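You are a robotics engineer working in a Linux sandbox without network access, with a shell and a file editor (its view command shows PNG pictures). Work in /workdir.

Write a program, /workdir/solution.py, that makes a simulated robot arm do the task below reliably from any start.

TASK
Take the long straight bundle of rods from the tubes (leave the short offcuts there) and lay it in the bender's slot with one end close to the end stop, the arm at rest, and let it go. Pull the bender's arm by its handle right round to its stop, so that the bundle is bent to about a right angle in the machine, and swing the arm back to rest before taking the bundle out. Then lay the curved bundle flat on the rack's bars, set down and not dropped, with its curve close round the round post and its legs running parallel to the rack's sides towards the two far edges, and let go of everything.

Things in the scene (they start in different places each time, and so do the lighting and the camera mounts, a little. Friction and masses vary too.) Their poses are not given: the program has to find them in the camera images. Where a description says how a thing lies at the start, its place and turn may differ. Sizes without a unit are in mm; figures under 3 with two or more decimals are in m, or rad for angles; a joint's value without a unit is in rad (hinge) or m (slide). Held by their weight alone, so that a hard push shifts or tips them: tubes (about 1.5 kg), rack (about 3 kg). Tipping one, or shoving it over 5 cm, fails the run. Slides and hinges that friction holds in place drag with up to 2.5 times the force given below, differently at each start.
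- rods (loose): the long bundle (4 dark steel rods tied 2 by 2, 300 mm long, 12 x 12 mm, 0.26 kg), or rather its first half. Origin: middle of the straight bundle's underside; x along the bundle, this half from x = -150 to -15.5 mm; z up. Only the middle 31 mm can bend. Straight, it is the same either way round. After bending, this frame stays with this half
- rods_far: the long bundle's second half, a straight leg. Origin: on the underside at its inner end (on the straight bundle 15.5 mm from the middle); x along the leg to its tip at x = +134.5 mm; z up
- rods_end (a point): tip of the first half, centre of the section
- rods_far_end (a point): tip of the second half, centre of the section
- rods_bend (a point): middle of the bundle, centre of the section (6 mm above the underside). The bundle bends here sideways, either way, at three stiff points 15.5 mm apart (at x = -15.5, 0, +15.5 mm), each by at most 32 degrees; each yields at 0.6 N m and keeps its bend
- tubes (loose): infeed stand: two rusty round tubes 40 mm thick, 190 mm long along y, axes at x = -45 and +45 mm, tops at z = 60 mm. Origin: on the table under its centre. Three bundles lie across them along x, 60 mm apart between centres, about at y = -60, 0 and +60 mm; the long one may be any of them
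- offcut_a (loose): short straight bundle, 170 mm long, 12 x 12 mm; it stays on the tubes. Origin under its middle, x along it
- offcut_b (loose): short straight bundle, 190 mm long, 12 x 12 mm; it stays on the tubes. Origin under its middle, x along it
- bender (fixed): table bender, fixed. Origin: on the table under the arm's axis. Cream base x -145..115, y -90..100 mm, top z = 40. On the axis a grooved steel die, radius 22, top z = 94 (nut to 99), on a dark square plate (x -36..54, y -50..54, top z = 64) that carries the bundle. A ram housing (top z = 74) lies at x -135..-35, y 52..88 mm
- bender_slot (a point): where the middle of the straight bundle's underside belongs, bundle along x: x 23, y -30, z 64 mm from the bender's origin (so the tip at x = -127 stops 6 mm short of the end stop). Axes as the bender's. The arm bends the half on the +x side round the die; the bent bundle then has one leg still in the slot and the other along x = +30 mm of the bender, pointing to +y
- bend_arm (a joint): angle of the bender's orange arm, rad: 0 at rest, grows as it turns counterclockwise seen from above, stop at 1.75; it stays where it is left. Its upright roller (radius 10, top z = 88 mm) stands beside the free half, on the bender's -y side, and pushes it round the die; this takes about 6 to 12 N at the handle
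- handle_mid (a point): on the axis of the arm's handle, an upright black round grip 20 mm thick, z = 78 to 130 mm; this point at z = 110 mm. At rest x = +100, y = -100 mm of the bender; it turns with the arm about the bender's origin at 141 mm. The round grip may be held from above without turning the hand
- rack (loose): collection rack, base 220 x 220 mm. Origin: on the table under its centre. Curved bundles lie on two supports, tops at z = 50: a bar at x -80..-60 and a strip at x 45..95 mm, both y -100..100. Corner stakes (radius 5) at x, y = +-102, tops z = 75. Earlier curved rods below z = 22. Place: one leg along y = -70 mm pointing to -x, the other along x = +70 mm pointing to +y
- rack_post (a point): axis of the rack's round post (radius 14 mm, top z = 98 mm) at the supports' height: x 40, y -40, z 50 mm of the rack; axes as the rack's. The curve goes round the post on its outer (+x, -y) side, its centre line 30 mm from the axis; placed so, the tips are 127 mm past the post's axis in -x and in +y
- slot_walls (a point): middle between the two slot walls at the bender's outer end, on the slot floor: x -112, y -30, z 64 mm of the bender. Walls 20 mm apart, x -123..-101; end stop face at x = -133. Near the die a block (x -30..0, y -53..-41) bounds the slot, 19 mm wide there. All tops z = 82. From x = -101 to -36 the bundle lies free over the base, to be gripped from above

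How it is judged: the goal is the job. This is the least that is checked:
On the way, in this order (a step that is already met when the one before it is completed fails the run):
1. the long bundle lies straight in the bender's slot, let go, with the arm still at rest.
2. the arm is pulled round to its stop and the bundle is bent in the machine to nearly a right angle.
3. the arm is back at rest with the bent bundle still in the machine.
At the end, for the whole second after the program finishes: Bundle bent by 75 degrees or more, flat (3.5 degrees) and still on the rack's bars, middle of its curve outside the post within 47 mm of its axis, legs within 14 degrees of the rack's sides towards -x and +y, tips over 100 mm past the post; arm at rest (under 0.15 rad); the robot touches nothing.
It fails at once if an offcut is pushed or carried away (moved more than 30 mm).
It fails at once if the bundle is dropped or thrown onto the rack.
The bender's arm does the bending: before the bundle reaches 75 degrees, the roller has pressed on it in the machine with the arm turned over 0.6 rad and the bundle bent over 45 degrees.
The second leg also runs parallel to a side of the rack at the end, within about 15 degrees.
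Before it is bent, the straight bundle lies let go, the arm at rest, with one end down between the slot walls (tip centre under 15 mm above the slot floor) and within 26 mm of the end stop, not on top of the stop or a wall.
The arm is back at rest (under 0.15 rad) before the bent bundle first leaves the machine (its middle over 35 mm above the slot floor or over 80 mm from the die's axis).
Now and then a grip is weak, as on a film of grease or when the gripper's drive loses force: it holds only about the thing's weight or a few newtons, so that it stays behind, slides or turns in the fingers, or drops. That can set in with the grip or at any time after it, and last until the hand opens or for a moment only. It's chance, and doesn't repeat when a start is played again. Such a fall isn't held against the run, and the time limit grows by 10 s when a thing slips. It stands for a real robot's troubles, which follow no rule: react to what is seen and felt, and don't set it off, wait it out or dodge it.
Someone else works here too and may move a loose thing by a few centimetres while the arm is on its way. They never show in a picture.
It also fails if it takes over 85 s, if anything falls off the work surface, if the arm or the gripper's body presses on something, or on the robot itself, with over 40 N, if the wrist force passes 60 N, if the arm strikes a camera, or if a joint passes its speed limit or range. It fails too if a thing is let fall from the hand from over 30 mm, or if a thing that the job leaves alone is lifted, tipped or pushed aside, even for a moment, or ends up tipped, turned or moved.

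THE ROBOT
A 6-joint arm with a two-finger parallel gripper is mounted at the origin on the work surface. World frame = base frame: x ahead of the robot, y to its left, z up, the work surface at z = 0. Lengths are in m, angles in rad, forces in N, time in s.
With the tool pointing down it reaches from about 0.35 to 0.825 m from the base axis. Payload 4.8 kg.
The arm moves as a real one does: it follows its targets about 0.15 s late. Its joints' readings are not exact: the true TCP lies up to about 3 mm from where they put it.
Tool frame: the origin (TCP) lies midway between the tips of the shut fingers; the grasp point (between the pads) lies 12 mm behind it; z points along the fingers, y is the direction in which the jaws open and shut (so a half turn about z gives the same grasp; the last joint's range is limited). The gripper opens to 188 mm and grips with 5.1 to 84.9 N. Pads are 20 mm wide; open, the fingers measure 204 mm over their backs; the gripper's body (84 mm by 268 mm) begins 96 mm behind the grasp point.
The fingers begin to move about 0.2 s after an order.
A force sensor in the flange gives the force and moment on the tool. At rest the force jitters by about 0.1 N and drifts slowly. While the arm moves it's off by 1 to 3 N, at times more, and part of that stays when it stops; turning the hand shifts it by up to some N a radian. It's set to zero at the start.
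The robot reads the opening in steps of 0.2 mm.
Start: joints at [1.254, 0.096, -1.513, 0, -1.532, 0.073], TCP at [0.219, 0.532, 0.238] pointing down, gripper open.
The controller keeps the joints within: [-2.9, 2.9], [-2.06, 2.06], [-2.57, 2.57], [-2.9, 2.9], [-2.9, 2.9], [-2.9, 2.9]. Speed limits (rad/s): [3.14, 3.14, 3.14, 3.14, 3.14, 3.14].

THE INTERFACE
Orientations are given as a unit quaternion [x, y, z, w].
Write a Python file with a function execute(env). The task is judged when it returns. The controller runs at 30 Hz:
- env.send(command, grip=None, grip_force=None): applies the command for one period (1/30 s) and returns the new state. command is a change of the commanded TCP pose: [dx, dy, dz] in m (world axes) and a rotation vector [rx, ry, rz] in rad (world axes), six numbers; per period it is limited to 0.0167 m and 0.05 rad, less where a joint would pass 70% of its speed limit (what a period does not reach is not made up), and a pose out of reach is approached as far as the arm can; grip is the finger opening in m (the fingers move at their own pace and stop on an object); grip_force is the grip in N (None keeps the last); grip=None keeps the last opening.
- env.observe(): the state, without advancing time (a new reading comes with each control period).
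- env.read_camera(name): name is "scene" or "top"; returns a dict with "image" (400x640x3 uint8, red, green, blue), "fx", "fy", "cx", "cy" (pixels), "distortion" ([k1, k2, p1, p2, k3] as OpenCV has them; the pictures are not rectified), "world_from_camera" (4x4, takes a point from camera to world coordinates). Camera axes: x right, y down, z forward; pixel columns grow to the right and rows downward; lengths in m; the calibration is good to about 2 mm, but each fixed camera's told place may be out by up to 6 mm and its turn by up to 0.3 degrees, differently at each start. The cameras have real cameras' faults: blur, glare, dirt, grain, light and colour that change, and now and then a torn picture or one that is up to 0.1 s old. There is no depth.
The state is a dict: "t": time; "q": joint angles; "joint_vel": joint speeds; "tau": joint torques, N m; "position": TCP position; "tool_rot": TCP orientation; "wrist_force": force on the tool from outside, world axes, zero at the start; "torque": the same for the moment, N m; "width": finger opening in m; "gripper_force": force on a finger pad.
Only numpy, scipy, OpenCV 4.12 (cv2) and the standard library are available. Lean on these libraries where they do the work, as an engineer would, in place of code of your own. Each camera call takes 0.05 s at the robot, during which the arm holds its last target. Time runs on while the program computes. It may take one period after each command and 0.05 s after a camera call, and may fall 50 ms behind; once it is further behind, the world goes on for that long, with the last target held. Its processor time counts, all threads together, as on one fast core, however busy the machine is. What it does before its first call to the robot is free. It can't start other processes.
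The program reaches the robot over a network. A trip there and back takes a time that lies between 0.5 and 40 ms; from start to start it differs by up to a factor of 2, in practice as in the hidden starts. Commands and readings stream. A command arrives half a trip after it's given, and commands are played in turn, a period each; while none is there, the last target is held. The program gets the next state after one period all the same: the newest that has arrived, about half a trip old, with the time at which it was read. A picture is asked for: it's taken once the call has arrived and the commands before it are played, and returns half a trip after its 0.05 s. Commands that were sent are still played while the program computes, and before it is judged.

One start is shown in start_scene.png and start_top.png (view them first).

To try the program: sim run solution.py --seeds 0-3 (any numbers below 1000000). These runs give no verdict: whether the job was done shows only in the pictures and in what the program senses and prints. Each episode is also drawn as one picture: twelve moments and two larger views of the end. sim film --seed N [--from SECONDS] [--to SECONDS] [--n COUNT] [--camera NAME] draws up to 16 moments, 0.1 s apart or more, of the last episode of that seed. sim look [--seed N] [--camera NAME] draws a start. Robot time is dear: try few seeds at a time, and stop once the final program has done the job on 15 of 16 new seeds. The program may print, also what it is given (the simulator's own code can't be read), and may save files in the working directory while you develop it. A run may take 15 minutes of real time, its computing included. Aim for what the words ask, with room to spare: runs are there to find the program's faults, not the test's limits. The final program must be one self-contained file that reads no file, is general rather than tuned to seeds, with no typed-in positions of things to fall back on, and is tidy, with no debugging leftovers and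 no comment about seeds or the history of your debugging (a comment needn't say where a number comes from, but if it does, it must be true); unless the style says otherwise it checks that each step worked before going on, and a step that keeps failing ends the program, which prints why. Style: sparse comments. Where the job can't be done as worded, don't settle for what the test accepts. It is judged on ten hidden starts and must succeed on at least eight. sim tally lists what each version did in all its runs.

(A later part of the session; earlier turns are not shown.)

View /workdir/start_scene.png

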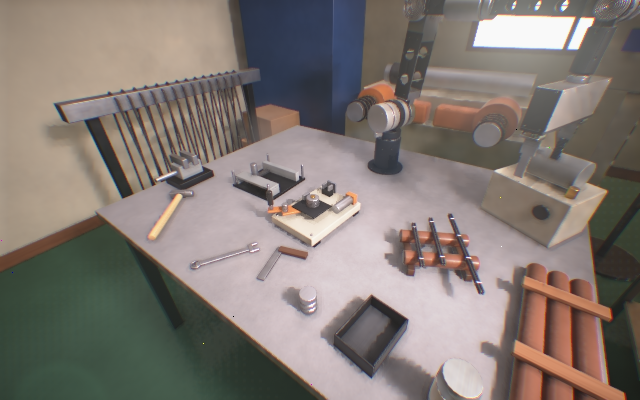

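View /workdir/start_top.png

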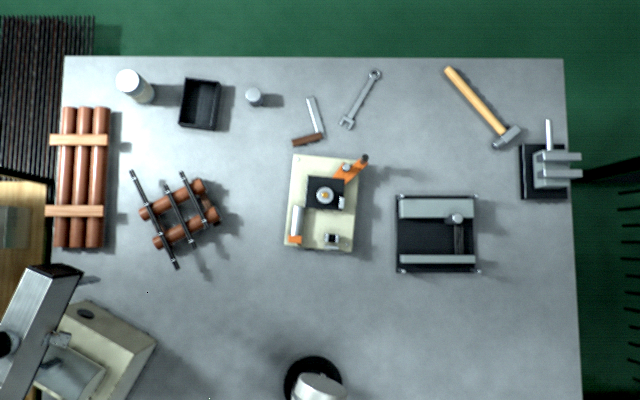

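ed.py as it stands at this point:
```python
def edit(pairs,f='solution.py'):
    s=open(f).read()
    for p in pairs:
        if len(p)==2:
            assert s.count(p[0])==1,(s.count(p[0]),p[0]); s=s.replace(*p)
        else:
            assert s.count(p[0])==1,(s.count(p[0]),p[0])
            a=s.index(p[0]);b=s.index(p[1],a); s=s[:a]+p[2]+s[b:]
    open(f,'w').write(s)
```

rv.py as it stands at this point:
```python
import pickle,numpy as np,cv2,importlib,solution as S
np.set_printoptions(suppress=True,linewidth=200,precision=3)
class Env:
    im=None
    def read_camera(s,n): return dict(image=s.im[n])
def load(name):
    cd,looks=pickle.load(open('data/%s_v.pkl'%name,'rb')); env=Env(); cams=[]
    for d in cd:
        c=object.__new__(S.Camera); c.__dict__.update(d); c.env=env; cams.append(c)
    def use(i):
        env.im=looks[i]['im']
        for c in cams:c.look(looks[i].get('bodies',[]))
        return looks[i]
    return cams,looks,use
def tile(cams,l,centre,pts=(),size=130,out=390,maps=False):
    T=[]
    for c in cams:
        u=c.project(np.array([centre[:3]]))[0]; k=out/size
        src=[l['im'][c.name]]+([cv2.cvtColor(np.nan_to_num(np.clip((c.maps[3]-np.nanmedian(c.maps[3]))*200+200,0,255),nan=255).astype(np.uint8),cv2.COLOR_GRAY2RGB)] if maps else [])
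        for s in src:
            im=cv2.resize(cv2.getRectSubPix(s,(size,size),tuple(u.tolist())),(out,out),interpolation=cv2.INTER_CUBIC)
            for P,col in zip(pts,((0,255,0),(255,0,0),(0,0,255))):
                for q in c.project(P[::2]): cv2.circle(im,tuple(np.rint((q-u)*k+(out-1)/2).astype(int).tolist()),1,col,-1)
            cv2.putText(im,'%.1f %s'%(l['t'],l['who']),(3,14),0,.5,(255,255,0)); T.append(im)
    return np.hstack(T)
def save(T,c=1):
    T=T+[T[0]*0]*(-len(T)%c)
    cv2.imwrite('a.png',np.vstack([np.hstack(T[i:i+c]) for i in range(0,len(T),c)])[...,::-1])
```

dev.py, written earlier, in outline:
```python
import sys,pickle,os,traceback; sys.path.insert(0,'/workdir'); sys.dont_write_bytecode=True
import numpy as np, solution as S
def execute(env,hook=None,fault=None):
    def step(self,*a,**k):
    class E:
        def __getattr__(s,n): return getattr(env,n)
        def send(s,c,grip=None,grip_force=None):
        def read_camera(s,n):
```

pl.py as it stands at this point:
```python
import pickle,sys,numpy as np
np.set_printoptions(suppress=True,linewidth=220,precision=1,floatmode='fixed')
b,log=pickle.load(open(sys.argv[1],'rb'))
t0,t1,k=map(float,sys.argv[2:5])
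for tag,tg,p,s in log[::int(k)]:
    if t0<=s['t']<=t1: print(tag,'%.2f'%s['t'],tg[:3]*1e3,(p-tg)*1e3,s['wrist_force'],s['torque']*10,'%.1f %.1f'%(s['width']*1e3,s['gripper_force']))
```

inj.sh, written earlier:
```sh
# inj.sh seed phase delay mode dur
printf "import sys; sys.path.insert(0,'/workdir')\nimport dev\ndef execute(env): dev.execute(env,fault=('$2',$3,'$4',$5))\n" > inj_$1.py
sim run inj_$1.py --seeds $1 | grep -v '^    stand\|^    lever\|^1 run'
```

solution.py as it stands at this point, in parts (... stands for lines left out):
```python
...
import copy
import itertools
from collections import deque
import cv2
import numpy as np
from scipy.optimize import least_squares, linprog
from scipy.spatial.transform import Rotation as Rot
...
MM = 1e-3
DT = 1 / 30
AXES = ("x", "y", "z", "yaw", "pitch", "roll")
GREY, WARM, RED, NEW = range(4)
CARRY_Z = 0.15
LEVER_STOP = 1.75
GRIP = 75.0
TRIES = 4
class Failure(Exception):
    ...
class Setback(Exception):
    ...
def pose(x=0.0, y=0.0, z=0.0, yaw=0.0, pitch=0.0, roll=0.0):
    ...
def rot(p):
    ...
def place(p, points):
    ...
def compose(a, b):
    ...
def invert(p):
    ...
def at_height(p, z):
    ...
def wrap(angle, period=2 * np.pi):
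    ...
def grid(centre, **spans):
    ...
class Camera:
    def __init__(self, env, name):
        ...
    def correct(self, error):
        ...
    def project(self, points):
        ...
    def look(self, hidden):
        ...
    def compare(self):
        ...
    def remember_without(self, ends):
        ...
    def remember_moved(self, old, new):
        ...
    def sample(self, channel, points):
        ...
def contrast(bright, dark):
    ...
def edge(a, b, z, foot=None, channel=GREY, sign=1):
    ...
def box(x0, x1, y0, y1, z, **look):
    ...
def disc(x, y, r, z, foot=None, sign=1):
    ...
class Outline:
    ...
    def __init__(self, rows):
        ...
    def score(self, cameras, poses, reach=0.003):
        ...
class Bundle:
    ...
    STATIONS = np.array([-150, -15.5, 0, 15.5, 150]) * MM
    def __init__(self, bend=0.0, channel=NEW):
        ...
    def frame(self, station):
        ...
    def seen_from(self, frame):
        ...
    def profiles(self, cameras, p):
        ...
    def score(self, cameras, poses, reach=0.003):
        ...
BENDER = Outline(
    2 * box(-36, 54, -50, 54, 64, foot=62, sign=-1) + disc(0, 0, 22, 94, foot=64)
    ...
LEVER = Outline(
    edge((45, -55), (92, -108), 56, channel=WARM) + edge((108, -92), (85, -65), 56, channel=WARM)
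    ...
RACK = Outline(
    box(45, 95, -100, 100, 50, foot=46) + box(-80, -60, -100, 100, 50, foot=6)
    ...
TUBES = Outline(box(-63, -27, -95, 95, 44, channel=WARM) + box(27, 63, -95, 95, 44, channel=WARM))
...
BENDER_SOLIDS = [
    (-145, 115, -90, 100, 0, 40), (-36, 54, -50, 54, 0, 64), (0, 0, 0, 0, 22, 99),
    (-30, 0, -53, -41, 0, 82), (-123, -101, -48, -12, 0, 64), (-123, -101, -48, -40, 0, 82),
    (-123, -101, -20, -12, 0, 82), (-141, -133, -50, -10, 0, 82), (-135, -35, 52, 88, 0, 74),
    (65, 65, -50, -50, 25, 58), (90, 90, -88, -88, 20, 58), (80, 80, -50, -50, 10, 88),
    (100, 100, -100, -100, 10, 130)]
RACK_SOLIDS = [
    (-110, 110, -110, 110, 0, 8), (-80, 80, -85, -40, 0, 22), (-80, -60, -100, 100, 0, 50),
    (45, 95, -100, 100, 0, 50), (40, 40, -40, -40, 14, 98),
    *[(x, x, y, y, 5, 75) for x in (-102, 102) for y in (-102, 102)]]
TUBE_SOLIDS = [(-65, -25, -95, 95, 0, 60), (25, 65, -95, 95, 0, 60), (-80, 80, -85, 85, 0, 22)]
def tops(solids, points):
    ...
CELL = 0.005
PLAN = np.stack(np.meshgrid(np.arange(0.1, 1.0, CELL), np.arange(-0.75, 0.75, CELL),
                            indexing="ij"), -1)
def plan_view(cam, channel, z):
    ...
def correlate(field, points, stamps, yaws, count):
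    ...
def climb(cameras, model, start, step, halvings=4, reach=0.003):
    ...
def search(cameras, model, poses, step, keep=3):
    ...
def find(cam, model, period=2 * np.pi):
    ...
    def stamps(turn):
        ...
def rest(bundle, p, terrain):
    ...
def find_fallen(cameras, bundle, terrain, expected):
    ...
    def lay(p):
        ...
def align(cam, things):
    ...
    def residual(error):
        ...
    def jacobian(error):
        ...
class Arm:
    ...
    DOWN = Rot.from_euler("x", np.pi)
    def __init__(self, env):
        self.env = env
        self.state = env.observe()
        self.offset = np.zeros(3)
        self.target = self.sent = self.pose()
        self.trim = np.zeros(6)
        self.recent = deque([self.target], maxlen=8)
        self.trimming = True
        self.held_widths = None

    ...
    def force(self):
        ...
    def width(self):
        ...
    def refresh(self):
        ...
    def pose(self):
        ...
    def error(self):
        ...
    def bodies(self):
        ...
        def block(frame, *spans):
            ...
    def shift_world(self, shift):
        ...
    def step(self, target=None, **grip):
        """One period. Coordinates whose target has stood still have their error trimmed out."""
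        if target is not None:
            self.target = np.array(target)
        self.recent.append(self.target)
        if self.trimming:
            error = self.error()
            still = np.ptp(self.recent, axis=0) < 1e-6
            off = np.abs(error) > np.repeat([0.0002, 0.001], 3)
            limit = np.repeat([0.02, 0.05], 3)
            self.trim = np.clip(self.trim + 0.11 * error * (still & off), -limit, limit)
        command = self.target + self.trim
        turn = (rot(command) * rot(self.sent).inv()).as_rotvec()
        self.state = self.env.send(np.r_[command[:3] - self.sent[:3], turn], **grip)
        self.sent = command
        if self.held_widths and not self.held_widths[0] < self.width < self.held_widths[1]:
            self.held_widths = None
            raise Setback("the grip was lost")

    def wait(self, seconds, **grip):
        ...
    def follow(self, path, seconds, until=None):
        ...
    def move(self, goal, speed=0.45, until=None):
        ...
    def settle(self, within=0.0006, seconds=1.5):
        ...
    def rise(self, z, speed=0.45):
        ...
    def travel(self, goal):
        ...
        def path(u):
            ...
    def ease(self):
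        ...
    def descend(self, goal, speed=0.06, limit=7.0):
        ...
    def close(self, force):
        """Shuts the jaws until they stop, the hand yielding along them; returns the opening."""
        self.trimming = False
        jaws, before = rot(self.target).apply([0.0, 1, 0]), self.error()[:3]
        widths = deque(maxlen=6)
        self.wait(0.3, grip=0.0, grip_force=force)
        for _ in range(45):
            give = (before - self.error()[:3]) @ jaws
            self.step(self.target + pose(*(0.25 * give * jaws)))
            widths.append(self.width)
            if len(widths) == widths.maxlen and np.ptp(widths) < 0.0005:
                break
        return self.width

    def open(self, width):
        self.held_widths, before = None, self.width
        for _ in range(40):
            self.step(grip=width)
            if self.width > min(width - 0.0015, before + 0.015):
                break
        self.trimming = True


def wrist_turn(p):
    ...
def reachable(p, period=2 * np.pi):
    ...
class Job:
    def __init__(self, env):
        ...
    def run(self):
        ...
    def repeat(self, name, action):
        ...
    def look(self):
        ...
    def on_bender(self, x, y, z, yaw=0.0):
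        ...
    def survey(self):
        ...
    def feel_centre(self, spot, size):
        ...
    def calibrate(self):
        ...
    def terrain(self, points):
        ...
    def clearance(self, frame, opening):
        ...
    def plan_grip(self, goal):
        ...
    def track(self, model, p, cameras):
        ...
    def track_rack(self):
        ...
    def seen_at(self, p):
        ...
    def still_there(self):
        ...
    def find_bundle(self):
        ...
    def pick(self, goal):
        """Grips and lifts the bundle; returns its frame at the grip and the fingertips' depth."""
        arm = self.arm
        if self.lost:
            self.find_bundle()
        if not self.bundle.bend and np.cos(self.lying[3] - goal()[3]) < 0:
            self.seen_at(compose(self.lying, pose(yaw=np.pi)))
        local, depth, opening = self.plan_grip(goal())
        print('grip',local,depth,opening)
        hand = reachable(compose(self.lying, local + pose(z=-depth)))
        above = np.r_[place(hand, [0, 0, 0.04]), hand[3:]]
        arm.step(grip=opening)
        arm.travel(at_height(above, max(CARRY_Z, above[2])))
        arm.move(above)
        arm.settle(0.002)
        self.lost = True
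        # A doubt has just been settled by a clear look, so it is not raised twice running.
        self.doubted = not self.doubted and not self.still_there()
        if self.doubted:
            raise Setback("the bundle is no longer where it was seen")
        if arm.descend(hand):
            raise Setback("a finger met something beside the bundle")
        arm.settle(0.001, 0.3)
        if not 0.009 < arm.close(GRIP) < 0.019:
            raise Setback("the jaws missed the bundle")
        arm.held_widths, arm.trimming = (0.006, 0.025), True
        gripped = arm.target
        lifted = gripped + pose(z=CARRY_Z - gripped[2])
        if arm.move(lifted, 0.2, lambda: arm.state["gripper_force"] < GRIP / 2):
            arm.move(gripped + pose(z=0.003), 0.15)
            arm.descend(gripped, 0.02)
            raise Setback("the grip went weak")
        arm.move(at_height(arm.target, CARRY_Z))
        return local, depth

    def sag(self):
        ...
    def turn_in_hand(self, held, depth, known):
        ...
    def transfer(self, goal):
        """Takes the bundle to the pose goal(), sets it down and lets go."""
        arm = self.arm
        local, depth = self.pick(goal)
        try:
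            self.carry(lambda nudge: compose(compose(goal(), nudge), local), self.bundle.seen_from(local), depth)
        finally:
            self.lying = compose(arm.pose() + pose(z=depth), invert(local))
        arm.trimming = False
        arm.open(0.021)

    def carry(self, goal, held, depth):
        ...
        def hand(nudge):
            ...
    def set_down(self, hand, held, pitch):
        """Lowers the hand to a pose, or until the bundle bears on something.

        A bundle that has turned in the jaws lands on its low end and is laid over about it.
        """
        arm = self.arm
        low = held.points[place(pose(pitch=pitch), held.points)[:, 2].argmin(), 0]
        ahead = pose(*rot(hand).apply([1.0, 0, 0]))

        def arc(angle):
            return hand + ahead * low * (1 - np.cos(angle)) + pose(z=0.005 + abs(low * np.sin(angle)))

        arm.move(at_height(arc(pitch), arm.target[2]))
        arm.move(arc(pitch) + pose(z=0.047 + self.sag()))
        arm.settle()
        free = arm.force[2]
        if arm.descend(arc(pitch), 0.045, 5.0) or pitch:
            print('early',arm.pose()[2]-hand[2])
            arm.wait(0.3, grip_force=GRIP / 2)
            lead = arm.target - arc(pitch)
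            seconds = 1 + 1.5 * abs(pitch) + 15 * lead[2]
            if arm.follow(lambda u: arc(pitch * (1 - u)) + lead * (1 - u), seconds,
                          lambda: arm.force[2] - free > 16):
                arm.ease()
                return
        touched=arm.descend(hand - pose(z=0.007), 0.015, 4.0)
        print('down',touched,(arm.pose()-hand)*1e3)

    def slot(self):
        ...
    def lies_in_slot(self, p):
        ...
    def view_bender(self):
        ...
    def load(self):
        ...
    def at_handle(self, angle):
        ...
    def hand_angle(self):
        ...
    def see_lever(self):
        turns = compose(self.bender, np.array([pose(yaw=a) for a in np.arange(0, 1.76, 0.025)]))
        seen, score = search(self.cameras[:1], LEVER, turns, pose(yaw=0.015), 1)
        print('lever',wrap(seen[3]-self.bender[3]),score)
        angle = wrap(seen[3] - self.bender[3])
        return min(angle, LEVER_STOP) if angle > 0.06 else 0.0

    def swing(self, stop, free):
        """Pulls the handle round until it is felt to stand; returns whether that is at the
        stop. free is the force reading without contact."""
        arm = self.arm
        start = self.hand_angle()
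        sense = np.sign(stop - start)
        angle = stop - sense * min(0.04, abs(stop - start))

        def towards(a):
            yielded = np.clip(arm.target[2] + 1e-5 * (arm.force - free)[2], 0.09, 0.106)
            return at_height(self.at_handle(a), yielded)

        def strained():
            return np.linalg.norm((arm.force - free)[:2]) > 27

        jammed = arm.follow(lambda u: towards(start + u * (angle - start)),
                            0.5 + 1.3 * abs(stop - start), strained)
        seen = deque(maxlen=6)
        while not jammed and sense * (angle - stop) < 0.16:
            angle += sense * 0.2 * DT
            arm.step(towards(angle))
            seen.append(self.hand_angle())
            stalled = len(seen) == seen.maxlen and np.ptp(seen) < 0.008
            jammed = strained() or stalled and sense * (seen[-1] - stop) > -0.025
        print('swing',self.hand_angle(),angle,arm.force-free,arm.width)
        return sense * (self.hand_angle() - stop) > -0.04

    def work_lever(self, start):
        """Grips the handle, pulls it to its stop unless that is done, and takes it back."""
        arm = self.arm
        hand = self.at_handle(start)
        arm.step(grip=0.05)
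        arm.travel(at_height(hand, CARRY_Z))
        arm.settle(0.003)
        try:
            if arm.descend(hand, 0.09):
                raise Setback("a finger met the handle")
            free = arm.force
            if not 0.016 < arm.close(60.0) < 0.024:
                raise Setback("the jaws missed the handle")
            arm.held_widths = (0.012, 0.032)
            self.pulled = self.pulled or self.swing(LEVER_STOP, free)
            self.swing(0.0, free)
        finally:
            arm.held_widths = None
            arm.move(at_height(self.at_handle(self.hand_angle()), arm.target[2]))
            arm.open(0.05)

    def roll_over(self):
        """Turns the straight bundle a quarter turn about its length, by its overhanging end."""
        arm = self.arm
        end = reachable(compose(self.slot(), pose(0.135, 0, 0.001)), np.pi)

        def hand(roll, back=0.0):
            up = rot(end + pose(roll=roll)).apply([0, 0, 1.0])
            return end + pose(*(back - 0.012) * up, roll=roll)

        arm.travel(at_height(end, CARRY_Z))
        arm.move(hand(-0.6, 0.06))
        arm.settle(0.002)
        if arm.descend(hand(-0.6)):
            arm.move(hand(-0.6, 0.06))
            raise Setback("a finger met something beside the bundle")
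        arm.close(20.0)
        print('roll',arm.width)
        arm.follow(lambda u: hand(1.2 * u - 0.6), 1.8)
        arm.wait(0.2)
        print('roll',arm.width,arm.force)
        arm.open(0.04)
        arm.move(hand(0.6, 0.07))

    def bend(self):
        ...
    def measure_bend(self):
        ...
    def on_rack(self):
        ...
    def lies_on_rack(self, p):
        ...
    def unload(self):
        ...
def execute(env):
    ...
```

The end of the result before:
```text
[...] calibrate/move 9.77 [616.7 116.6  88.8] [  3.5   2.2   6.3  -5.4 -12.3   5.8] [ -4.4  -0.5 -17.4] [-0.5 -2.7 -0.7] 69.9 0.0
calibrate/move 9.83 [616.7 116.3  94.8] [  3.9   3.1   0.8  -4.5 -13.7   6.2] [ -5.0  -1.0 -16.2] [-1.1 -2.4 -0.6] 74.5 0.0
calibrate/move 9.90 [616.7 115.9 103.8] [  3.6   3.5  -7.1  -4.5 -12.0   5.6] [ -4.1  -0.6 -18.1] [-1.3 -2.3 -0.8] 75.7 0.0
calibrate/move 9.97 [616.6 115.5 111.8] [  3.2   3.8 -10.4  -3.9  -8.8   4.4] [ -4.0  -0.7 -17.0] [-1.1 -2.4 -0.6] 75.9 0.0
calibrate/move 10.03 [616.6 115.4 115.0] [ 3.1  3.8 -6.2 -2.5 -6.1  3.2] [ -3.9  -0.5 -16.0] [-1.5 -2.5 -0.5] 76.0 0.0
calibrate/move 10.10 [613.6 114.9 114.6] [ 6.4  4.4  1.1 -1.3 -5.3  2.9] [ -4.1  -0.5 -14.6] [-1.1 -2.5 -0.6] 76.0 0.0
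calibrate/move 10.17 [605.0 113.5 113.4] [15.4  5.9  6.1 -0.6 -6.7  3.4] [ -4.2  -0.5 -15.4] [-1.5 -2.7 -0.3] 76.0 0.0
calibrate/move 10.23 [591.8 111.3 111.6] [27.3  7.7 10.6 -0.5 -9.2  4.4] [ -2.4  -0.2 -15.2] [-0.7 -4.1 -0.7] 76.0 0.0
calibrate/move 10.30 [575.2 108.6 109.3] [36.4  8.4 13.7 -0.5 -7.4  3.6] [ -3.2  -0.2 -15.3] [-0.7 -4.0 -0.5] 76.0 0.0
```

```bash
cd /workdir; python3 - <<'E'
from ed import edit
edit([
("        self.trimming = True\n        self.held_widths = None\n","        self.unloaded = None\n        self.held_widths = None\n"),
('''        """One period. Coordinates whose target has stood still have their error trimmed out."""''',
'''        """One period. Coordinates whose target has stood still have their error trimmed out,
        unless the hand grips something that holds it: then it yields to vertical force."""'''),
("        if self.trimming:\n","        if self.unloaded is not None:\n            self.trim[2] += 1.5e-5 * (self.force - self.unloaded)[2]\n        else:\n"),
("        self.trimming = False\n        jaws","        self.unloaded = self.force\n        jaws"),
("                break\n        self.trimming = True\n","                break\n        self.unloaded = None\n"),
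("arm.held_widths, arm.trimming = (0.006, 0.025), True","arm.held_widths, arm.unloaded = (0.006, 0.025), None"),
("        arm.trimming = False\n",""),
("    def swing(","    def work_lever(",'''    def swing(self, stop):
        """Pulls the handle round until it is felt to stand; returns whether that is at the stop."""
        arm = self.arm
        start = self.hand_angle()
        sense = np.sign(stop - start)
        angle = stop - sense * min(0.04, abs(stop - start))

        def strained():
            pull = rot(self.on_bender(0, 0, 0, self.hand_angle() - np.pi / 4)).apply([0, sense, 0])
            return (arm.unloaded - arm.force) @ pull > 25

        jammed = arm.follow(lambda u: self.at_handle(start + u * (angle - start)),
                            0.5 + 1.3 * abs(stop - start), strained)
        seen = deque(maxlen=6)
        while not jammed and sense * (angle - stop) < 0.16:
            angle += sense * 0.2 * DT
            arm.step(self.at_handle(angle))
            seen.append(self.hand_angle())
            stalled = len(seen) == seen.maxlen and np.ptp(seen) < 0.008
            jammed = strained() or (stalled and sense * (seen[-1] - stop) > -0.025)
        print('swing',self.hand_angle(),angle,arm.force-arm.unloaded,arm.width)
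        return sense * (self.hand_angle() - stop) > -0.04

'''),
("            free = arm.force\n            if not 0.016","            if not 0.016"),
("self.swing(LEVER_STOP, free)","self.swing(LEVER_STOP)"),
("            self.swing(0.0, free)\n","            if not self.swing(0.0):\n                raise Setback(\"the bender's arm stuck on its way back\")\n"),
("arm.move(at_height(self.at_handle(self.hand_angle()), arm.target[2]))","arm.move(at_height(self.at_handle(self.hand_angle()), arm.target[2]))"),
("        arm.travel(at_height(end, CARRY_Z))\n","        arm.travel(at_height(end, CARRY_Z))\n"),
])
E
sh inj.sh 8 straight 2.4 open 0.6
```

```text
seed 8: stopped at 85.00 s: out of time (85.0 s, 1.36 s of it while the program computed)
  peaks (forces smoothed over 0.04 s; joint_speed as a share of its limit): {'wrist_N': 33.36, 'joint_speed': 0.43}
  printed:
    grip [0.01 0.   0.   0.   0.   0.  ] 0.004000000000000005 0.044
    there 40 0.980405853339337
    hand 20.4 [ 0.1 -0.   0.5  0.   5.   0. ] 0.28 0.29 0.011122 75.04740242244277
    INJECT ('straight', 2.4, 'open', 0.6) 21.2667 [ 0.583 -0.075  0.151  0.143 -0.    -0.001]
    21.6 s, laying the bundle in the slot: the grip was lost
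    found [0.646 0.085 0.044 0.501 0.265 0.   ] 0.6865342
    grip [0.01 0.   0.   0.   0.   0.  ] 0.004000000000000005 0.044
    there 59 0.9789615816997073
    hand 31.6 [ -0.1   0.   -3.   -0.  -92.5   0. ] 0.34 0.33 0.011288 74.51671564045796
    hand 33.0 [-0.   0.   1.3 -0.   2.5  0. ] 0.51 0.5 0.011288 74.51691516917833
    down True [ 0.231  0.179 -2.04   0.63   0.077 -0.474]
    0.61965656
    slot -123.50080618623419 -31.320014536279242 70.0
    swing 0.32068932382965204 1.71 [-10.361 -24.833   3.859] 0.019422
    swing 0.00018975449571301262 -0.1666666666666666 [16.951 -5.098 -6.015] 0.019256
    roll 0.016434
    roll 0.016766 [ -8.625   7.78  -19.492]
    55.2 s, bending the bundle: the bender's arm stuck short of its stop
    swing 0.30660610145828726 1.71 [-14.262 -21.812   8.835] 0.019422
    swing -0.010069973125276799 -0.1533333333333333 [ 11.812  -1.101 -11.321] 0.019256
    roll 0.017596
    roll 0.017596 [ -8.931   8.774 -19.473]
    72.5 s, bending the bundle: the bender's arm stuck short of its stop
    swing 0.5298911789444636 1.71 [-16.758 -24.444   7.008] 0.01909
    swing -0.01829148501626765 -0.1666666666666666 [ 13.386 -10.351  -6.032] 0.018758
seed 8 drawn, picture: /workdir/pics/film_40_8.png
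```

```bash
cd /workdir; sim film --seed 8 --from 42.5 --to 54 --n 16 --camera scene
```

```text
picture: /workdir/pics/part_0_8.png
```

View /workdir/pics/part_0_8.png

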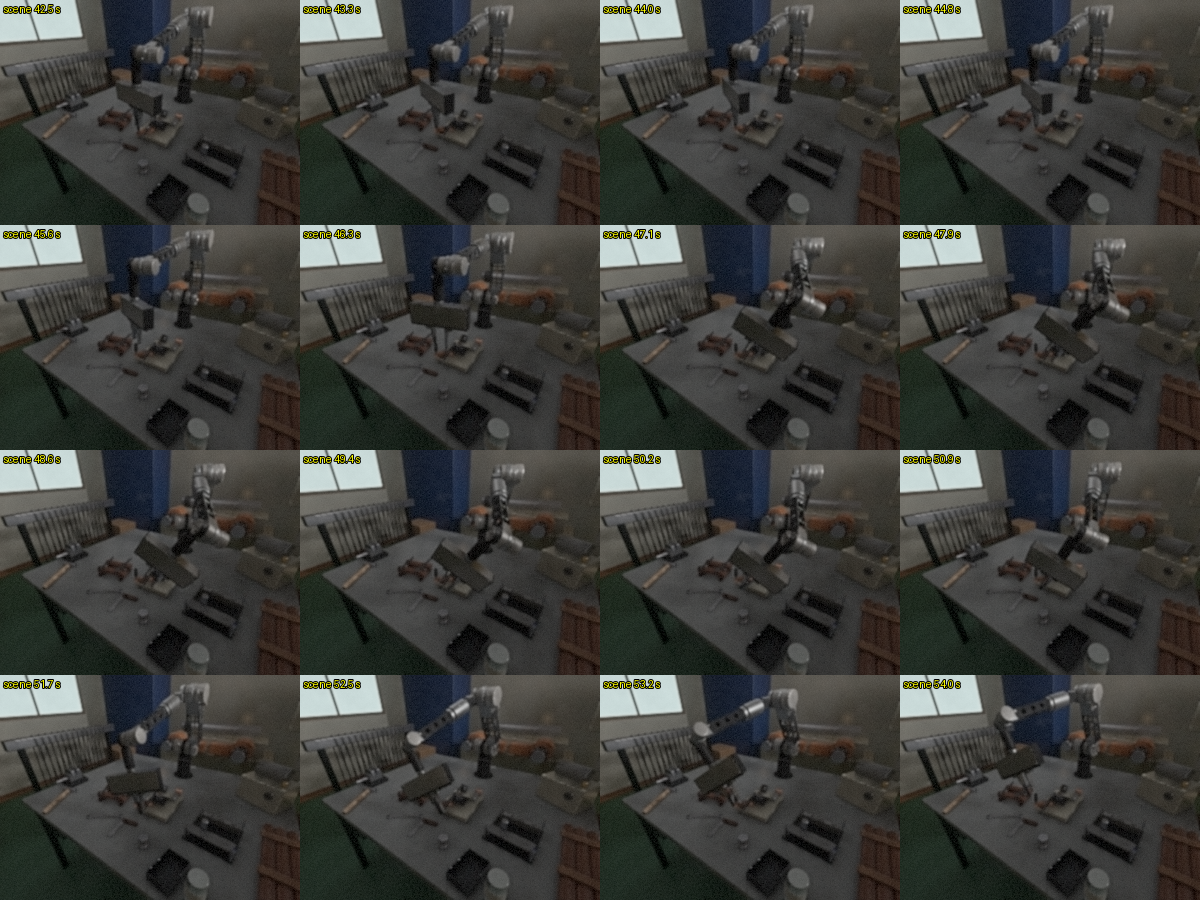

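```bash
cd /workdir; sim film --seed 8 --from 55 --to 55.1 --n 1 --camera top; sim film --seed 8 --from 72.3 --to 72.4 --n 1 --camera top; ls -la pics/part* data/r5489*; python3 -c "
import cv2,glob
for f in glob.glob('pics/part*'): print(f,cv2.imread(f).shape)"
```

```text
picture: /workdir/pics/part_1_8.png
picture: /workdir/pics/part_2_8.png
-rw-r--r-- 1 agent agent  1430557 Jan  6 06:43 data/r5489.pkl
-rw-r--r-- 1 agent agent 20505581 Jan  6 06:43 data/r5489_v.pkl
-rw-r--r-- 1 agent agent  1148397 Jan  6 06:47 pics/part_0_8.png
-rw-r--r-- 1 agent agent   380550 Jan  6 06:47 pics/part_1_8.png
-rw-r--r-- 1 agent agent   380552 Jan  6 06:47 pics/part_2_8.png
pics/part_2_8.png (450, 1200, 3)
pics/part_0_8.png (900, 1200, 3)
pics/part_1_8.png (450, 1200, 3)
```

```bash
cd /workdir; python3 - <<'E'
from rv import *
A=[cv2.resize(cv2.imread('pics/part_%d_8.png'%i)[90:290,200:400],(780,780),interpolation=cv2.INTER_CUBIC)[...,::-1] for i in(1,2)]
cams,looks,use=load('r5489');T=[np.clip(np.hstack(A)*1.6,0,255).astype(np.uint8)]
for i,l in enumerate(looks):
    if l['who']=='view_bender' and len(T)<3:
        use(i);T.append(np.clip(tile(cams,l,l['state']['bender'],[],out=780)*1.6,0,255).astype(np.uint8))
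cv2.imwrite('a.png',cv2.resize(np.vstack(T),None,fx=.7,fy=.7)[...,::-1])
E
```

View /workdir/a.png

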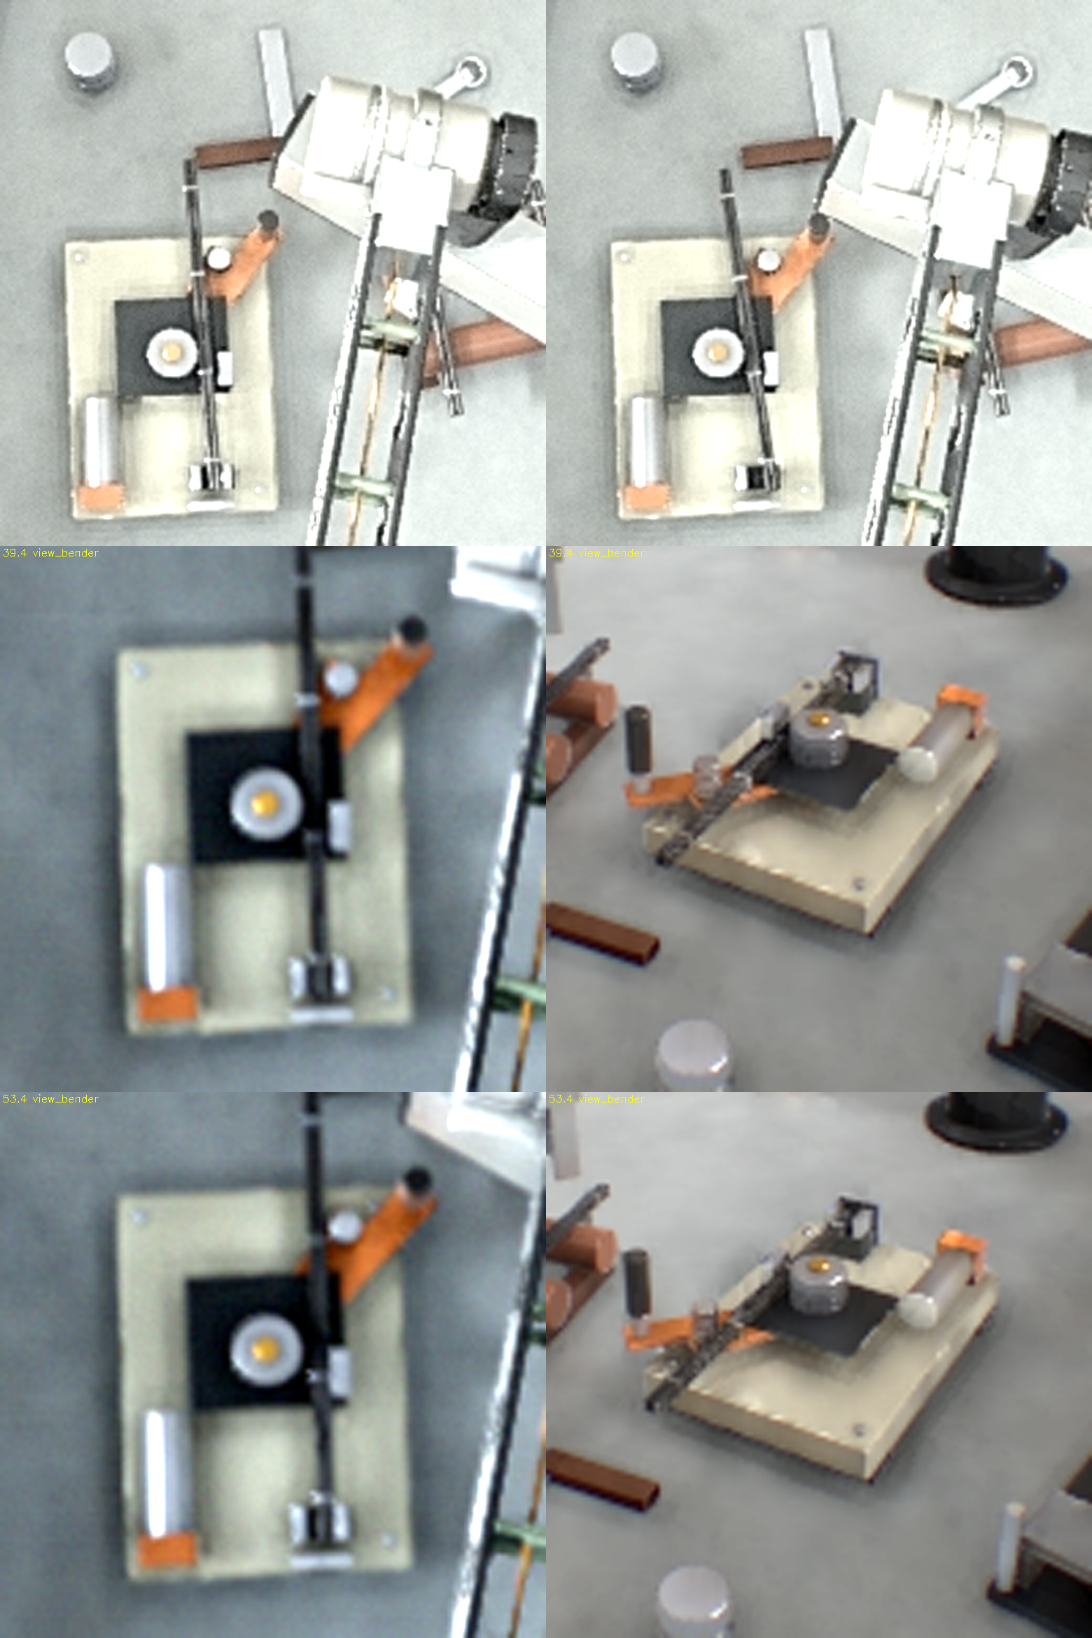

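```bash
cd /workdir; cat > e2.py <<'E'
import sys; sys.path.insert(0,'/workdir')
import dev, solution as S
def run(self):
    self.survey(); self.calibrate(); self.load(); self.roll_over(); self.view_bender()
    self.repeat('bend',self.bend)
S.Job.run=run
def hook(job,log):
    if job.arm.state['t']>74: raise S.Failure('time')
def execute(env): dev.execute(env,hook=hook)
E
sim run e2.py --seeds 7 | grep -v stand; python3 pl.py data/r333.pkl 0 99 4 | grep -A3 roll_over | head -70
```

```text
seed 7: ran (75.56 s, 1.18 s of it while the program computed)
  peaks (forces smoothed over 0.04 s; joint_speed as a share of its limit): {'wrist_N': 32.97, 'joint_speed': 0.43}
  printed:
    grip [0.01 0.   0.   0.   0.   0.  ] 0.004000000000000005 0.044
    there 75 0.9833209464562401
    hand 21.0 [ -0.3   0.   -1.    0.  -90.    0. ] 0.36 0.36 0.011122 74.99741848554149
    hand 23.8 [ -0.1   0.   -0.8   0.  -32.5  -0. ] 0.23 0.25 0.011122 74.99758707567587
    down True [ 0.056 -0.134 -0.052 -0.085  0.626  0.543]
    0.5087762
    slot -117.99453127498374 -33.07498632816114 70.0
    roll 0.015106
    roll 0.015106 [ -6.802  -2.68  -15.8  ]
    lever 0.02499999999999991 0.5933056882229345
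    swing 0.33653819797069645 1.71 [ -8.573 -24.379  -0.043] 0.019422
    swing -0.0008814179008033163 -0.1666666666666666 [ 16.08  -12.279  -4.83 ] 0.019256
    roll 0.0166
    roll 0.016268 [ -6.799   0.777 -16.609]
    55.0 s, bend: the bender's arm stuck short of its stop
    lever 0.10374999999999979 0.5623451407099592
    swing 0.5442709307252408 1.71 [ -7.9   -23.792   1.789] 0.019256
    swing -0.017719548462817647 -0.1666666666666666 [ 18.033 -12.178  -4.245] 0.018924
    roll 0.000498
    roll 0.000498 [ -5.445  -1.089 -14.664]
    73.2 s, bend: the bender's arm stuck short of its stop
    lever 0.05937500000000018 0.48380555263881025
    FAIL time
    r333 offset [ 0.158 -1.621  2.222] t 74.0583
seed 7 drawn, picture: /workdir/pics/film_41_7.png
1 run
roll_over/travel 29.32 [ 608.7 -315.2  150.0] [ -2.1  -7.7  -2.9 -43.7  -0.7  -2.3] [ -8.4  -1.8 -15.4] [-2.1  0.2 -0.4] 21.1 0.0
roll_over/travel 29.45 [ 628.3 -292.8  150.0] [ -17.6  -24.8   -1.8 -118.0    2.9   -4.0] [ -8.9  -2.6 -14.9] [-3.2  1.1 -0.4] 21.1 0.0
roll_over/travel 29.58 [ 655.1 -258.6  150.0] [ -28.4  -39.2   -0.7 -178.0    6.2   -3.6] [ -9.3  -4.5 -15.5] [-3.2  0.9 -0.6] 21.1 0.0
roll_over/travel 29.72 [ 682.7 -218.1  150.0] [ -30.7  -48.0   -0.1 -206.2    4.5   -0.4] [ -7.4  -3.5 -15.4] [-2.7  0.1 -0.3] 21.1 0.0
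roll_over/travel 29.85 [ 705.4 -179.4  150.0] [ -26.0  -47.9    0.1 -194.5    1.0    2.5] [ -7.2  -2.3 -15.7] [-2.0 -0.1 -0.0] 21.1 0.0
roll_over/travel 29.98 [ 719.9 -151.5  150.0] [ -14.5  -36.8   -0.0 -142.8   -8.0    3.7] [ -5.7  -1.8 -13.8] [-2.0 -1.2 -0.2] 21.1 0.0
roll_over/travel 30.12 [ 724.7 -141.3  150.0] [ -3.3 -12.3  -0.2 -59.3  -7.1   5.0] [ -5.7   0.8 -15.5] [ 0.1 -0.8 -0.0] 21.1 0.0
roll_over/move 30.25 [ 724.9 -139.5  147.4] [  2.7  -0.8   2.1 -10.6  -4.5  43.3] [ -5.8  -0.6 -15.1] [-0.9 -0.5 -0.2] 21.1 0.0
roll_over/move 30.38 [ 725.2 -134.6  140.2] [  3.1  -7.7   9.4  -6.6  -1.7 112.0] [ -5.9  -0.9 -13.9] [-0.7 -0.3 -0.1] 21.1 0.0
roll_over/move 30.52 [ 725.6 -127.8  130.3] [  2.8 -11.0  11.1  -7.3   3.3 163.4] [ -5.5  -1.3 -15.4] [ 0.4 -0.5 -0.2] 21.1 0.0
roll_over/move 30.65 [ 726.1 -121.0  120.5] [  2.8 -11.0  13.1  -7.4   3.5 174.7] [ -5.6  -0.1 -14.0] [ 1.6 -0.6 -0.1] 21.1 0.0
roll_over/move 30.78 [ 726.4 -116.1  113.3] [  2.9  -6.3   9.7  -3.7   3.3 141.9] [ -6.1  -1.2 -14.9] [ 3.3 -0.7 -0.0] 21.1 0.0
roll_over/move 30.92 [ 726.5 -114.3  110.6] [ 4.8  2.2  3.9  7.7 -0.7 74.7] [ -5.7   0.3 -15.6] [ 5.6 -0.8 -0.1] 21.1 0.0
roll_over/settle 31.05 [ 726.5 -114.3  110.6] [ 5.1  4.4  0.7  8.4 -2.3 23.8] [ -5.7   0.8 -15.1] [ 6.5 -0.7 -0.1] 21.1 0.0
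roll_over/settle 31.18 [ 726.5 -114.3  110.6] [ 4.8  3.8  0.3  4.9 -2.4 10.6] [ -5.5   0.0 -14.6] [ 5.9 -1.0  0.0] 21.1 0.0
roll_over/settle 31.32 [ 726.5 -114.3  110.6] [ 4.3  2.7  0.6  1.4 -2.7  5.9] [ -5.8   0.7 -13.8] [ 5.6 -1.0  0.1] 21.1 0.0
roll_over/settle 31.45 [ 726.5 -114.3  110.6] [ 2.5  1.5 -0.8 -0.1 -0.2  1.7] [ -6.1   0.7 -15.0] [ 5.9 -0.6 -0.1] 21.1 0.0
roll_over/settle 31.58 [ 726.5 -114.3  110.6] [ 0.4  0.6 -2.8 -0.6  3.9 -1.2] [ -6.4   0.2 -14.8] [ 5.8 -0.9  0.1] 21.1 0.0
roll_over/settle 31.72 [ 726.5 -114.3  110.6] [-1.1  0.2 -4.1 -0.7  6.6 -2.5] [ -6.2   0.2 -14.3] [ 6.0 -0.7 -0.0] 21.1 0.0
roll_over/settle 31.85 [ 726.5 -114.3  110.6] [-1.2  0.2 -2.7 -0.8  5.0 -2.2] [ -6.3   0.7 -14.5] [ 5.8 -0.8 -0.1] 21.1 0.0
roll_over/settle 31.98 [ 726.5 -114.3  110.6] [-0.9  0.2 -1.1 -0.8  2.8 -1.6] [ -6.3   0.2 -14.5] [ 5.8 -0.9 -0.1] 21.1 0.0
roll_over/descend 32.12 [ 726.3 -117.7  105.7] [-0.5  3.6  4.7 -0.7  1.7 -1.4] [ -5.7   0.4 -13.4] [ 5.6 -1.1  0.2] 21.1 0.0
roll_over/descend 32.25 [ 726.0 -122.2   99.1] [-0.2  7.0  7.9  1.2  0.3 -0.3] [ -6.5   1.2 -14.4] [ 6.1 -0.6 -0.0] 21.1 0.0
roll_over/descend 32.38 [ 725.7 -126.7   92.5] [ 0.2  7.5 10.0  1.2 -2.3  0.4] [ -6.2   0.2 -14.3] [ 5.8 -0.6 -0.1] 21.1 0.0
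roll_over/descend 32.52 [ 725.4 -131.2   85.9] [ 0.7  7.7 12.5  0.7 -5.4  1.2] [ -7.0   0.5 -14.5] [ 5.8 -0.6  0.0] 21.1 0.0
roll_over/descend 32.65 [ 725.1 -135.7   79.3] [ 1.1  7.7 13.6  0.4 -5.6  1.4] [ -5.8   0.6 -13.9] [ 5.9 -0.8  0.1] 21.1 0.0
roll_over/descend 32.78 [ 724.8 -140.2   72.7] [ 1.1  7.7 13.6  0.2 -3.4  1.0] [ -6.7  -0.1 -14.3] [ 5.9 -0.7 -0.0] 21.1 0.0
roll_over/descend 32.92 [ 724.5 -144.7   66.0] [ 1.2  7.7 13.6  0.2 -1.4  0.5] [ -6.7   0.6 -14.5] [ 5.9 -0.7 -0.2] 21.1 0.0
roll_over/descend 33.05 [ 724.3 -148.1   61.1] [ 1.2  6.6 12.0  0.1 -0.2  0.4] [ -7.2   0.5 -14.5] [ 5.9 -0.8 -0.1] 21.1 0.0
roll_over/descend 33.18 [ 724.3 -148.1   61.1] [ 0.6  2.6  7.0 -1.3  1.0  0.5] [ -5.9   0.7 -14.3] [ 6.4 -1.0 -0.0] 21.1 0.1
close/wait 33.32 [ 724.3 -148.1   61.1] [ 0.4  0.2  6.2 -3.3  0.5  0.3] [ -5.4   0.4 -13.5] [ 6.0 -1.1  0.1] 21.1 0.1
close/wait 33.45 [ 724.3 -148.1   61.1] [ 0.4  0.0  6.0 -4.1 -0.1  0.6] [ -4.8   0.8 -14.8] [ 7.5 -2.3 -0.9] 15.3 20.4
roll_over/close 33.58 [ 724.3 -148.8   61.6] [ 0.4  0.7  5.3 -3.8  0.3  0.6] [ -5.7   0.9 -15.3] [ 7.7 -1.5 -0.3] 15.1 20.0
run/roll_over 33.72 [ 724.3 -148.1   61.1] [ 0.3 -0.1  5.7 -4.0  0.3 -0.4] [ -5.7   1.0 -15.5] [ 7.7 -1.7 -0.4] 15.1 20.0
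run/roll_over 33.85 [ 724.3 -147.8   60.9] [  0.5  -0.5   5.8  -3.1   0.5 -24.3] [ -6.3   0.6 -14.9] [ 7.6 -0.8 -1.0] 15.1 20.0
run/roll_over 33.98 [ 724.4 -147.3   60.6] [  0.4   1.1   2.7  10.9  10.5 -60.9] [ -5.2   1.8 -14.2] [ 4.2 -1.3  2.5] 15.1 19.9
run/roll_over 34.12 [ 724.4 -146.4   60.1] [ -1.4   0.0   0.7  10.6  14.3 -94.8] [ -5.1   0.2 -11.3] [ 1.8 -1.7  1.8] 15.1 19.9
run/roll_over 34.25 [ 724.5 -145.2   59.6] [  -2.4   -0.5   -0.1   10.5   16.0 -123.0] [ -5.3  -0.8 -11.7] [ 0.3 -1.0  1.8] 15.1 19.9
run/roll_over 34.38 [ 724.6 -143.8   59.3] [  -2.6   -1.0    0.1   10.4   15.5 -145.0] [ -5.0  -1.1 -11.9] [-1.3 -0.6  1.8] 15.1 20.0
run/roll_over 34.52 [ 724.7 -142.2   59.0] [  -3.0   -1.2   -0.2    9.7   14.9 -159.0] [ -5.5  -1.9 -11.6] [-2.5  1.1  1.0] 15.1 20.0
run/roll_over 34.65 [ 724.8 -140.5   59.0] [  -2.8   -1.2    0.1    8.6   11.9 -164.7] [ -6.0  -2.4 -13.9] [-2.9  0.7  0.9] 15.1 19.9
run/roll_over 34.78 [ 724.9 -138.9   59.3] [  -2.6   -1.1    4.5    7.7    7.5 -162.7] [ -6.5  -1.6 -13.4] [-3.9  0.3  0.7] 15.1 19.9
run/roll_over 34.92 [ 725.0 -137.4   59.6] [  -2.5   -1.6    4.4    5.6    5.0 -151.9] [ -6.1  -2.4 -15.1] [-5.2  1.0  0.7] 15.1 19.9
run/roll_over 35.05 [ 725.1 -136.3   60.1] [  -2.5   -4.7    4.4   -3.5    3.2 -132.9] [ -6.3  -1.9 -14.6] [-4.5  1.3  0.2] 15.1 19.9
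run/roll_over 35.18 [ 725.1 -135.4   60.6] [  -2.1   -7.0    3.8   -9.8    3.0 -113.8] [ -6.8  -1.5 -14.5] [-4.2  1.2  0.1] 15.1 20.0
run/roll_over 35.32 [ 725.2 -134.8   60.9] [ -1.9  -7.1   3.8 -10.1   2.2 -84.0] [ -6.6  -2.2 -14.6] [-6.5  1.0  0.1] 15.1 19.9
run/roll_over 35.45 [ 725.2 -134.6   61.1] [ -1.8  -7.1   3.9 -10.7   1.6 -49.8] [ -6.2  -3.0 -15.6] [-7.9  0.9 -0.1] 15.1 19.9
roll_over/wait 35.58 [ 725.2 -134.6   61.1] [ -1.8  -7.0   4.0 -11.0   1.2 -22.2] [ -6.3  -2.7 -15.9] [-8.3  0.9 -0.2] 15.1 19.9
roll_over/open 35.72 [ 725.2 -134.6   61.1] [ -1.7  -6.6   4.3 -10.2   0.8 -14.6] [ -6.7  -2.7 -15.9] [-8.6  1.2  0.3] 15.1 19.9
roll_over/open 35.85 [ 725.2 -134.6   61.1] [ -1.6  -6.4   4.3  -9.8   0.6 -13.1] [ -7.0  -2.8 -15.9] [-8.6  1.2  0.4] 15.1 19.9
roll_over/open 35.98 [ 725.2 -134.6   61.1] [ -1.6  -6.2   4.1  -7.8  -0.6 -12.7] [ -6.5  -1.9 -17.4] [-9.2  0.5 -0.1] 28.4 0.0
roll_over/move 36.12 [ 724.9 -138.3   66.6] [ -1.3  -2.4  -1.5  -7.4  -0.6 -12.5] [ -6.3  -2.3 -17.5] [-9.3  0.4 -0.1] 39.3 0.0
roll_over/move 36.25 [ 724.0 -152.2   87.0] [ -0.4  11.4 -16.5   0.2   1.1  -8.3] [ -7.3  -2.4 -17.9] [-9.9  0.6 -0.1] 40.0 0.0
roll_over/move 36.38 [ 723.0 -167.5  109.3] [  1.2  17.1 -20.9   6.4  -1.3  -2.8] [ -7.3  -1.3 -17.6] [-9.5  0.6  0.2] 40.0 0.0
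roll_over/move 36.52 [ 722.6 -174.0  118.9] [ 1.0  6.8 -9.6  1.3 -3.0 -1.1] [ -5.6  -1.9 -16.4] [-9.0  0.2 -0.4] 40.0 0.0
rise/move 36.65 [ 722.6 -174.0  129.7] [-0.8 -5.8 -8.9 -7.4 -2.1 -0.9] [ -7.2  -4.5 -17.1] [-10.4   0.8   0.1] 40.0 0.0
rise/move 36.78 [ 722.6 -174.0  144.2] [ -0.8  -4.9 -13.3  -3.6   2.0   1.2] [ -6.5  -1.7 -17.0] [-9.2  0.4 -0.2] 40.0 0.0
view_bender/travel 36.92 [ 720.7 -177.1  145.1] [ 1.0 -1.8 -5.3 11.0  5.3 13.2] [ -6.1  -2.7 -16.3] [-9.3  0.1 -0.3] 40.0 0.0
--
roll_over/travel 45.27 [ 661.1 -204.9  145.1] [ -0.1  15.1  -8.3 229.5  -1.0  -2.0] [ -7.0  -2.5 -14.0] [-2.3  0.1 -0.5] 50.0 0.0
roll_over/travel 45.41 [ 669.1 -197.7  145.7] [ -8.4   7.8  -4.5 158.7  -0.2  -1.3] [ -7.7  -1.5 -16.5] [-1.8  0.3 -0.4] 50.0 0.0
roll_over/travel 45.54 [ 681.8 -186.1  146.7] [-16.4   0.1   0.0  85.9   0.3  -0.6] [ -7.6  -3.2 -15.5] [-2.4 -0.1 -0.3] 50.0 0.0
roll_over/travel 45.67 [ 696.4 -171.8  147.8] [-19.4  -3.5  -0.0  45.6   0.2   1.5] [ -7.5  -2.4 -15.5] [-1.9  0.2 -0.1] 50.0 0.0
roll_over/travel 45.81 [ 710.0 -157.7  148.8] [-19.1  -4.0  -0.1  46.1   0.0   3.1] [ -6.3  -2.2 -15.2] [-2.2 -0.3 -0.3] 50.0 0.0
roll_over/travel 45.94 [ 719.9 -146.8  149.6] [-15.6  -1.0   0.1  88.6  -0.4   3.9] [ -5.5  -1.5 -15.2] [-1.8 -0.2 -0.1] 50.0 0.0
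roll_over/travel 46.08 [ 724.5 -141.5  150.0] [ -8.4   6.1   0.3 160.5  -4.0   3.1] [ -5.4  -1.1 -15.1] [-1.8 -0.2 -0.1] 50.0 0.0
roll_over/move 46.21 [ 724.8 -140.3  148.5] [ -0.9  15.8   2.2 229.2  -8.2  25.1] [ -5.6   1.4 -15.5] [ 0.3 -0.5  0.2] 50.0 0.0
roll_over/move 46.34 [ 725.1 -136.0  142.3] [ -0.8   9.4   7.5 239.8   2.4  96.4] [ -5.6  -0.4 -16.0] [-0.5 -0.2 -0.0] 50.0 0.0
roll_over/move 46.48 [ 725.5 -129.6  132.9] [  0.0   4.4  14.1 237.8  26.6 157.9] [ -5.4  -0.7 -14.7] [-0.1 -0.5 -0.0] 50.0 0.0
roll_over/move 46.61 [ 726.0 -122.6  122.8] [ -0.5   4.0  14.4 229.1  61.8 185.3] [ -4.5  -1.1 -14.7] [ 1.1 -0.8  0.0] 50.0 0.0
Exception ignored on flushing sys.stdout:
BrokenPipeError: [Errno 32] Broken pipe
```

```bash
cd /workdir; python3 - <<'E'
from ed import edit
edit([
("        turn = (rot(command) * rot(self.sent).inv()).as_rotvec()\n","        if self.held_widths and",'''        shift, turn = command[:3] - self.sent[:3], (rot(command) * rot(self.sent).inv()).as_rotvec()
        share = 1 / max(1, np.linalg.norm(shift) / 0.0165, np.linalg.norm(turn) / 0.049)
        self.state = self.env.send(share * np.r_[shift, turn], **grip)
        reached = Rot.from_rotvec(share * turn) * rot(self.sent)
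        self.sent = np.r_[self.sent[:3] + share * shift, reached.as_euler("ZYX")]
'''),
("        arm.travel(at_height(end, CARRY_Z))\n","        arm.step(grip=0.05)\n        arm.travel(at_height(end, CARRY_Z))\n"),
])
E
sim run e2.py --seeds 7 | grep -v stand >o7 & sh inj.sh 8 straight 2.4 open 0.6; wait; cat o7
```

```text
seed 8: stopped at 85.00 s: out of time (85.0 s, 2.03 s of it while the program computed)
  peaks (forces smoothed over 0.04 s; joint_speed as a share of its limit): {'wrist_N': 29.29, 'joint_speed': 0.66}; upsets: ['rack was moved 16 mm at 70.7 s']
  printed:
    grip [0.01 0.   0.   0.   0.   0.  ] 0.004000000000000005 0.044
    there 40 0.9804059309957089
    hand 20.4 [ 0.1  0.   0.5  0.   5.  -0. ] 0.28 0.3 0.011122 75.06218057990482
    INJECT ('straight', 2.4, 'open', 0.6) 21.25 [ 0.583 -0.075  0.151  0.143 -0.    -0.001]
    21.6 s, laying the bundle in the slot: the grip was lost
    found [ 0.646  0.085  0.044  0.516  0.265 -0.001] 0.6740739
    grip [0.01 0.   0.   0.   0.   0.  ] 0.004000000000000005 0.044
    there 65 0.9805473014588223
    hand 31.6 [   0.5    0.    -8.2    0.  -115.    -0. ] 0.35 0.34 0.011288 74.6755225561401
    hand 33.0 [ 0.  -0.   1.2 -0.   5.  -0. ] 0.51 0.49 0.011288 74.67539984585528
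    down True [ 0.293  0.154 -2.023  0.902 -0.152  0.555]
    0.58443725
    slot -128.99999999999986 -30.950000000000017 70.0
    swing 0.3203523388517241 1.71 [-10.34  -23.897   3.779] 0.019422
    swing -9.192715867623047e-05 -5.204170427930421e-18 [ 0.644 -2.775 -1.614] 0.019256
    roll 0.015106
    roll 0.015106 [ -7.76    7.653 -16.636]
    53.0 s, bending the bundle: the bender's arm stuck short of its stop
    swing 1.7476968507974822 1.8233333333333321 [15.655 -6.781 -5.143] 0.019256
    swing 0.00042502829138146847 -0.04000000000000001 [ 6.239  7.867 -2.286] 0.019256
    bent 92.0 [ 22.25  -29.2    70.      5.625   0.      0.   ] 0.81831115
    grip [-0.075  0.     0.     0.     0.     0.   ] 0.012 0.044
    there 46 0.9276021378559063
    hand 69.5 [-0.1 -0.  -1.7  0.  42.5  0. ] 0.4 0.39 0.011453999999999999 74.59648489952087
    hand 71.4 [ 0.3 -0.  -0.5  0.  87.5 -0. ] 0.34 0.36 0.011453999999999999 74.59675669670105
    down True [ 0.449  0.625 -0.149  1.284 -1.826  1.224]
    found [ 0.632  0.351  0.06  -0.073 -0.238 -0.079] 0.45518744
    final [-118.767  -18.275] [ 25.1   -11.442] [ 31.584 136.074] [-0.007  0.028] [-0.238 -0.079]
    77.8 s, laying the bundle on the rack: the bundle does not lie right on the rack
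    grip [-0.055  0.     0.     0.     0.     0.   ] 0.012 0.044
    there 69 0.9646579191812075
seed 8 drawn, picture: /workdir/pics/film_42_8.png
seed 7: ran (64.89 s, 1.04 s of it while the program computed)
  peaks (forces smoothed over 0.04 s; joint_speed as a share of its limit): {'wrist_N': 35.62, 'joint_speed': 0.43}
  printed:
    grip [0.01 0.   0.   0.   0.   0.  ] 0.004000000000000005 0.044
    there 75 0.982895029453128
    hand 20.8 [ -0.   -0.   -3.8  -0.  -87.5   0. ] 0.36 0.35 0.011122 74.99709001329677
    hand 23.6 [ -0.1   0.   -0.5   0.  -30.    0. ] 0.23 0.25 0.011122 74.99735961399267
    down True [ 0.065 -0.16  -0.012 -0.3    0.561  0.625]
    0.5080582
    slot -117.99812500390621 -32.4499968750039 70.0
    roll 0.015106
    roll 0.015106 [ -6.839  -2.327 -15.234]
    lever 0.02312499999999984 0.5913965743163536
    swing 0.3431639872299644 1.71 [ -8.228 -24.736   0.566] 0.019422
    swing 0.0013638631286801983 -5.204170427930421e-18 [ 0.716 -0.211  1.013] 0.019256
    roll 0.015106
    roll 0.015106 [ -6.557  -2.2   -15.756]
    52.4 s, bend: the bender's arm stuck short of its stop
    lever -0.011249999999999982 0.6010227393487404
    swing 1.749135165583227 1.8233333333333321 [22.211  4.292 -6.011] 0.019256
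    swing 0.0014553071859260136 -0.04000000000000001 [3.94  8.605 0.449] 0.019256
    lever -0.013125000000000053 0.688073875061397
    bent 92.0 [ 26.516 -27.929  70.     45.      0.      0.   ] 0.6103668
    DONE
    r333 offset [ 0.153 -1.617  2.25 ] t 63.3833
seed 7 drawn, picture: /workdir/pics/film_43_7.png
1 run
```

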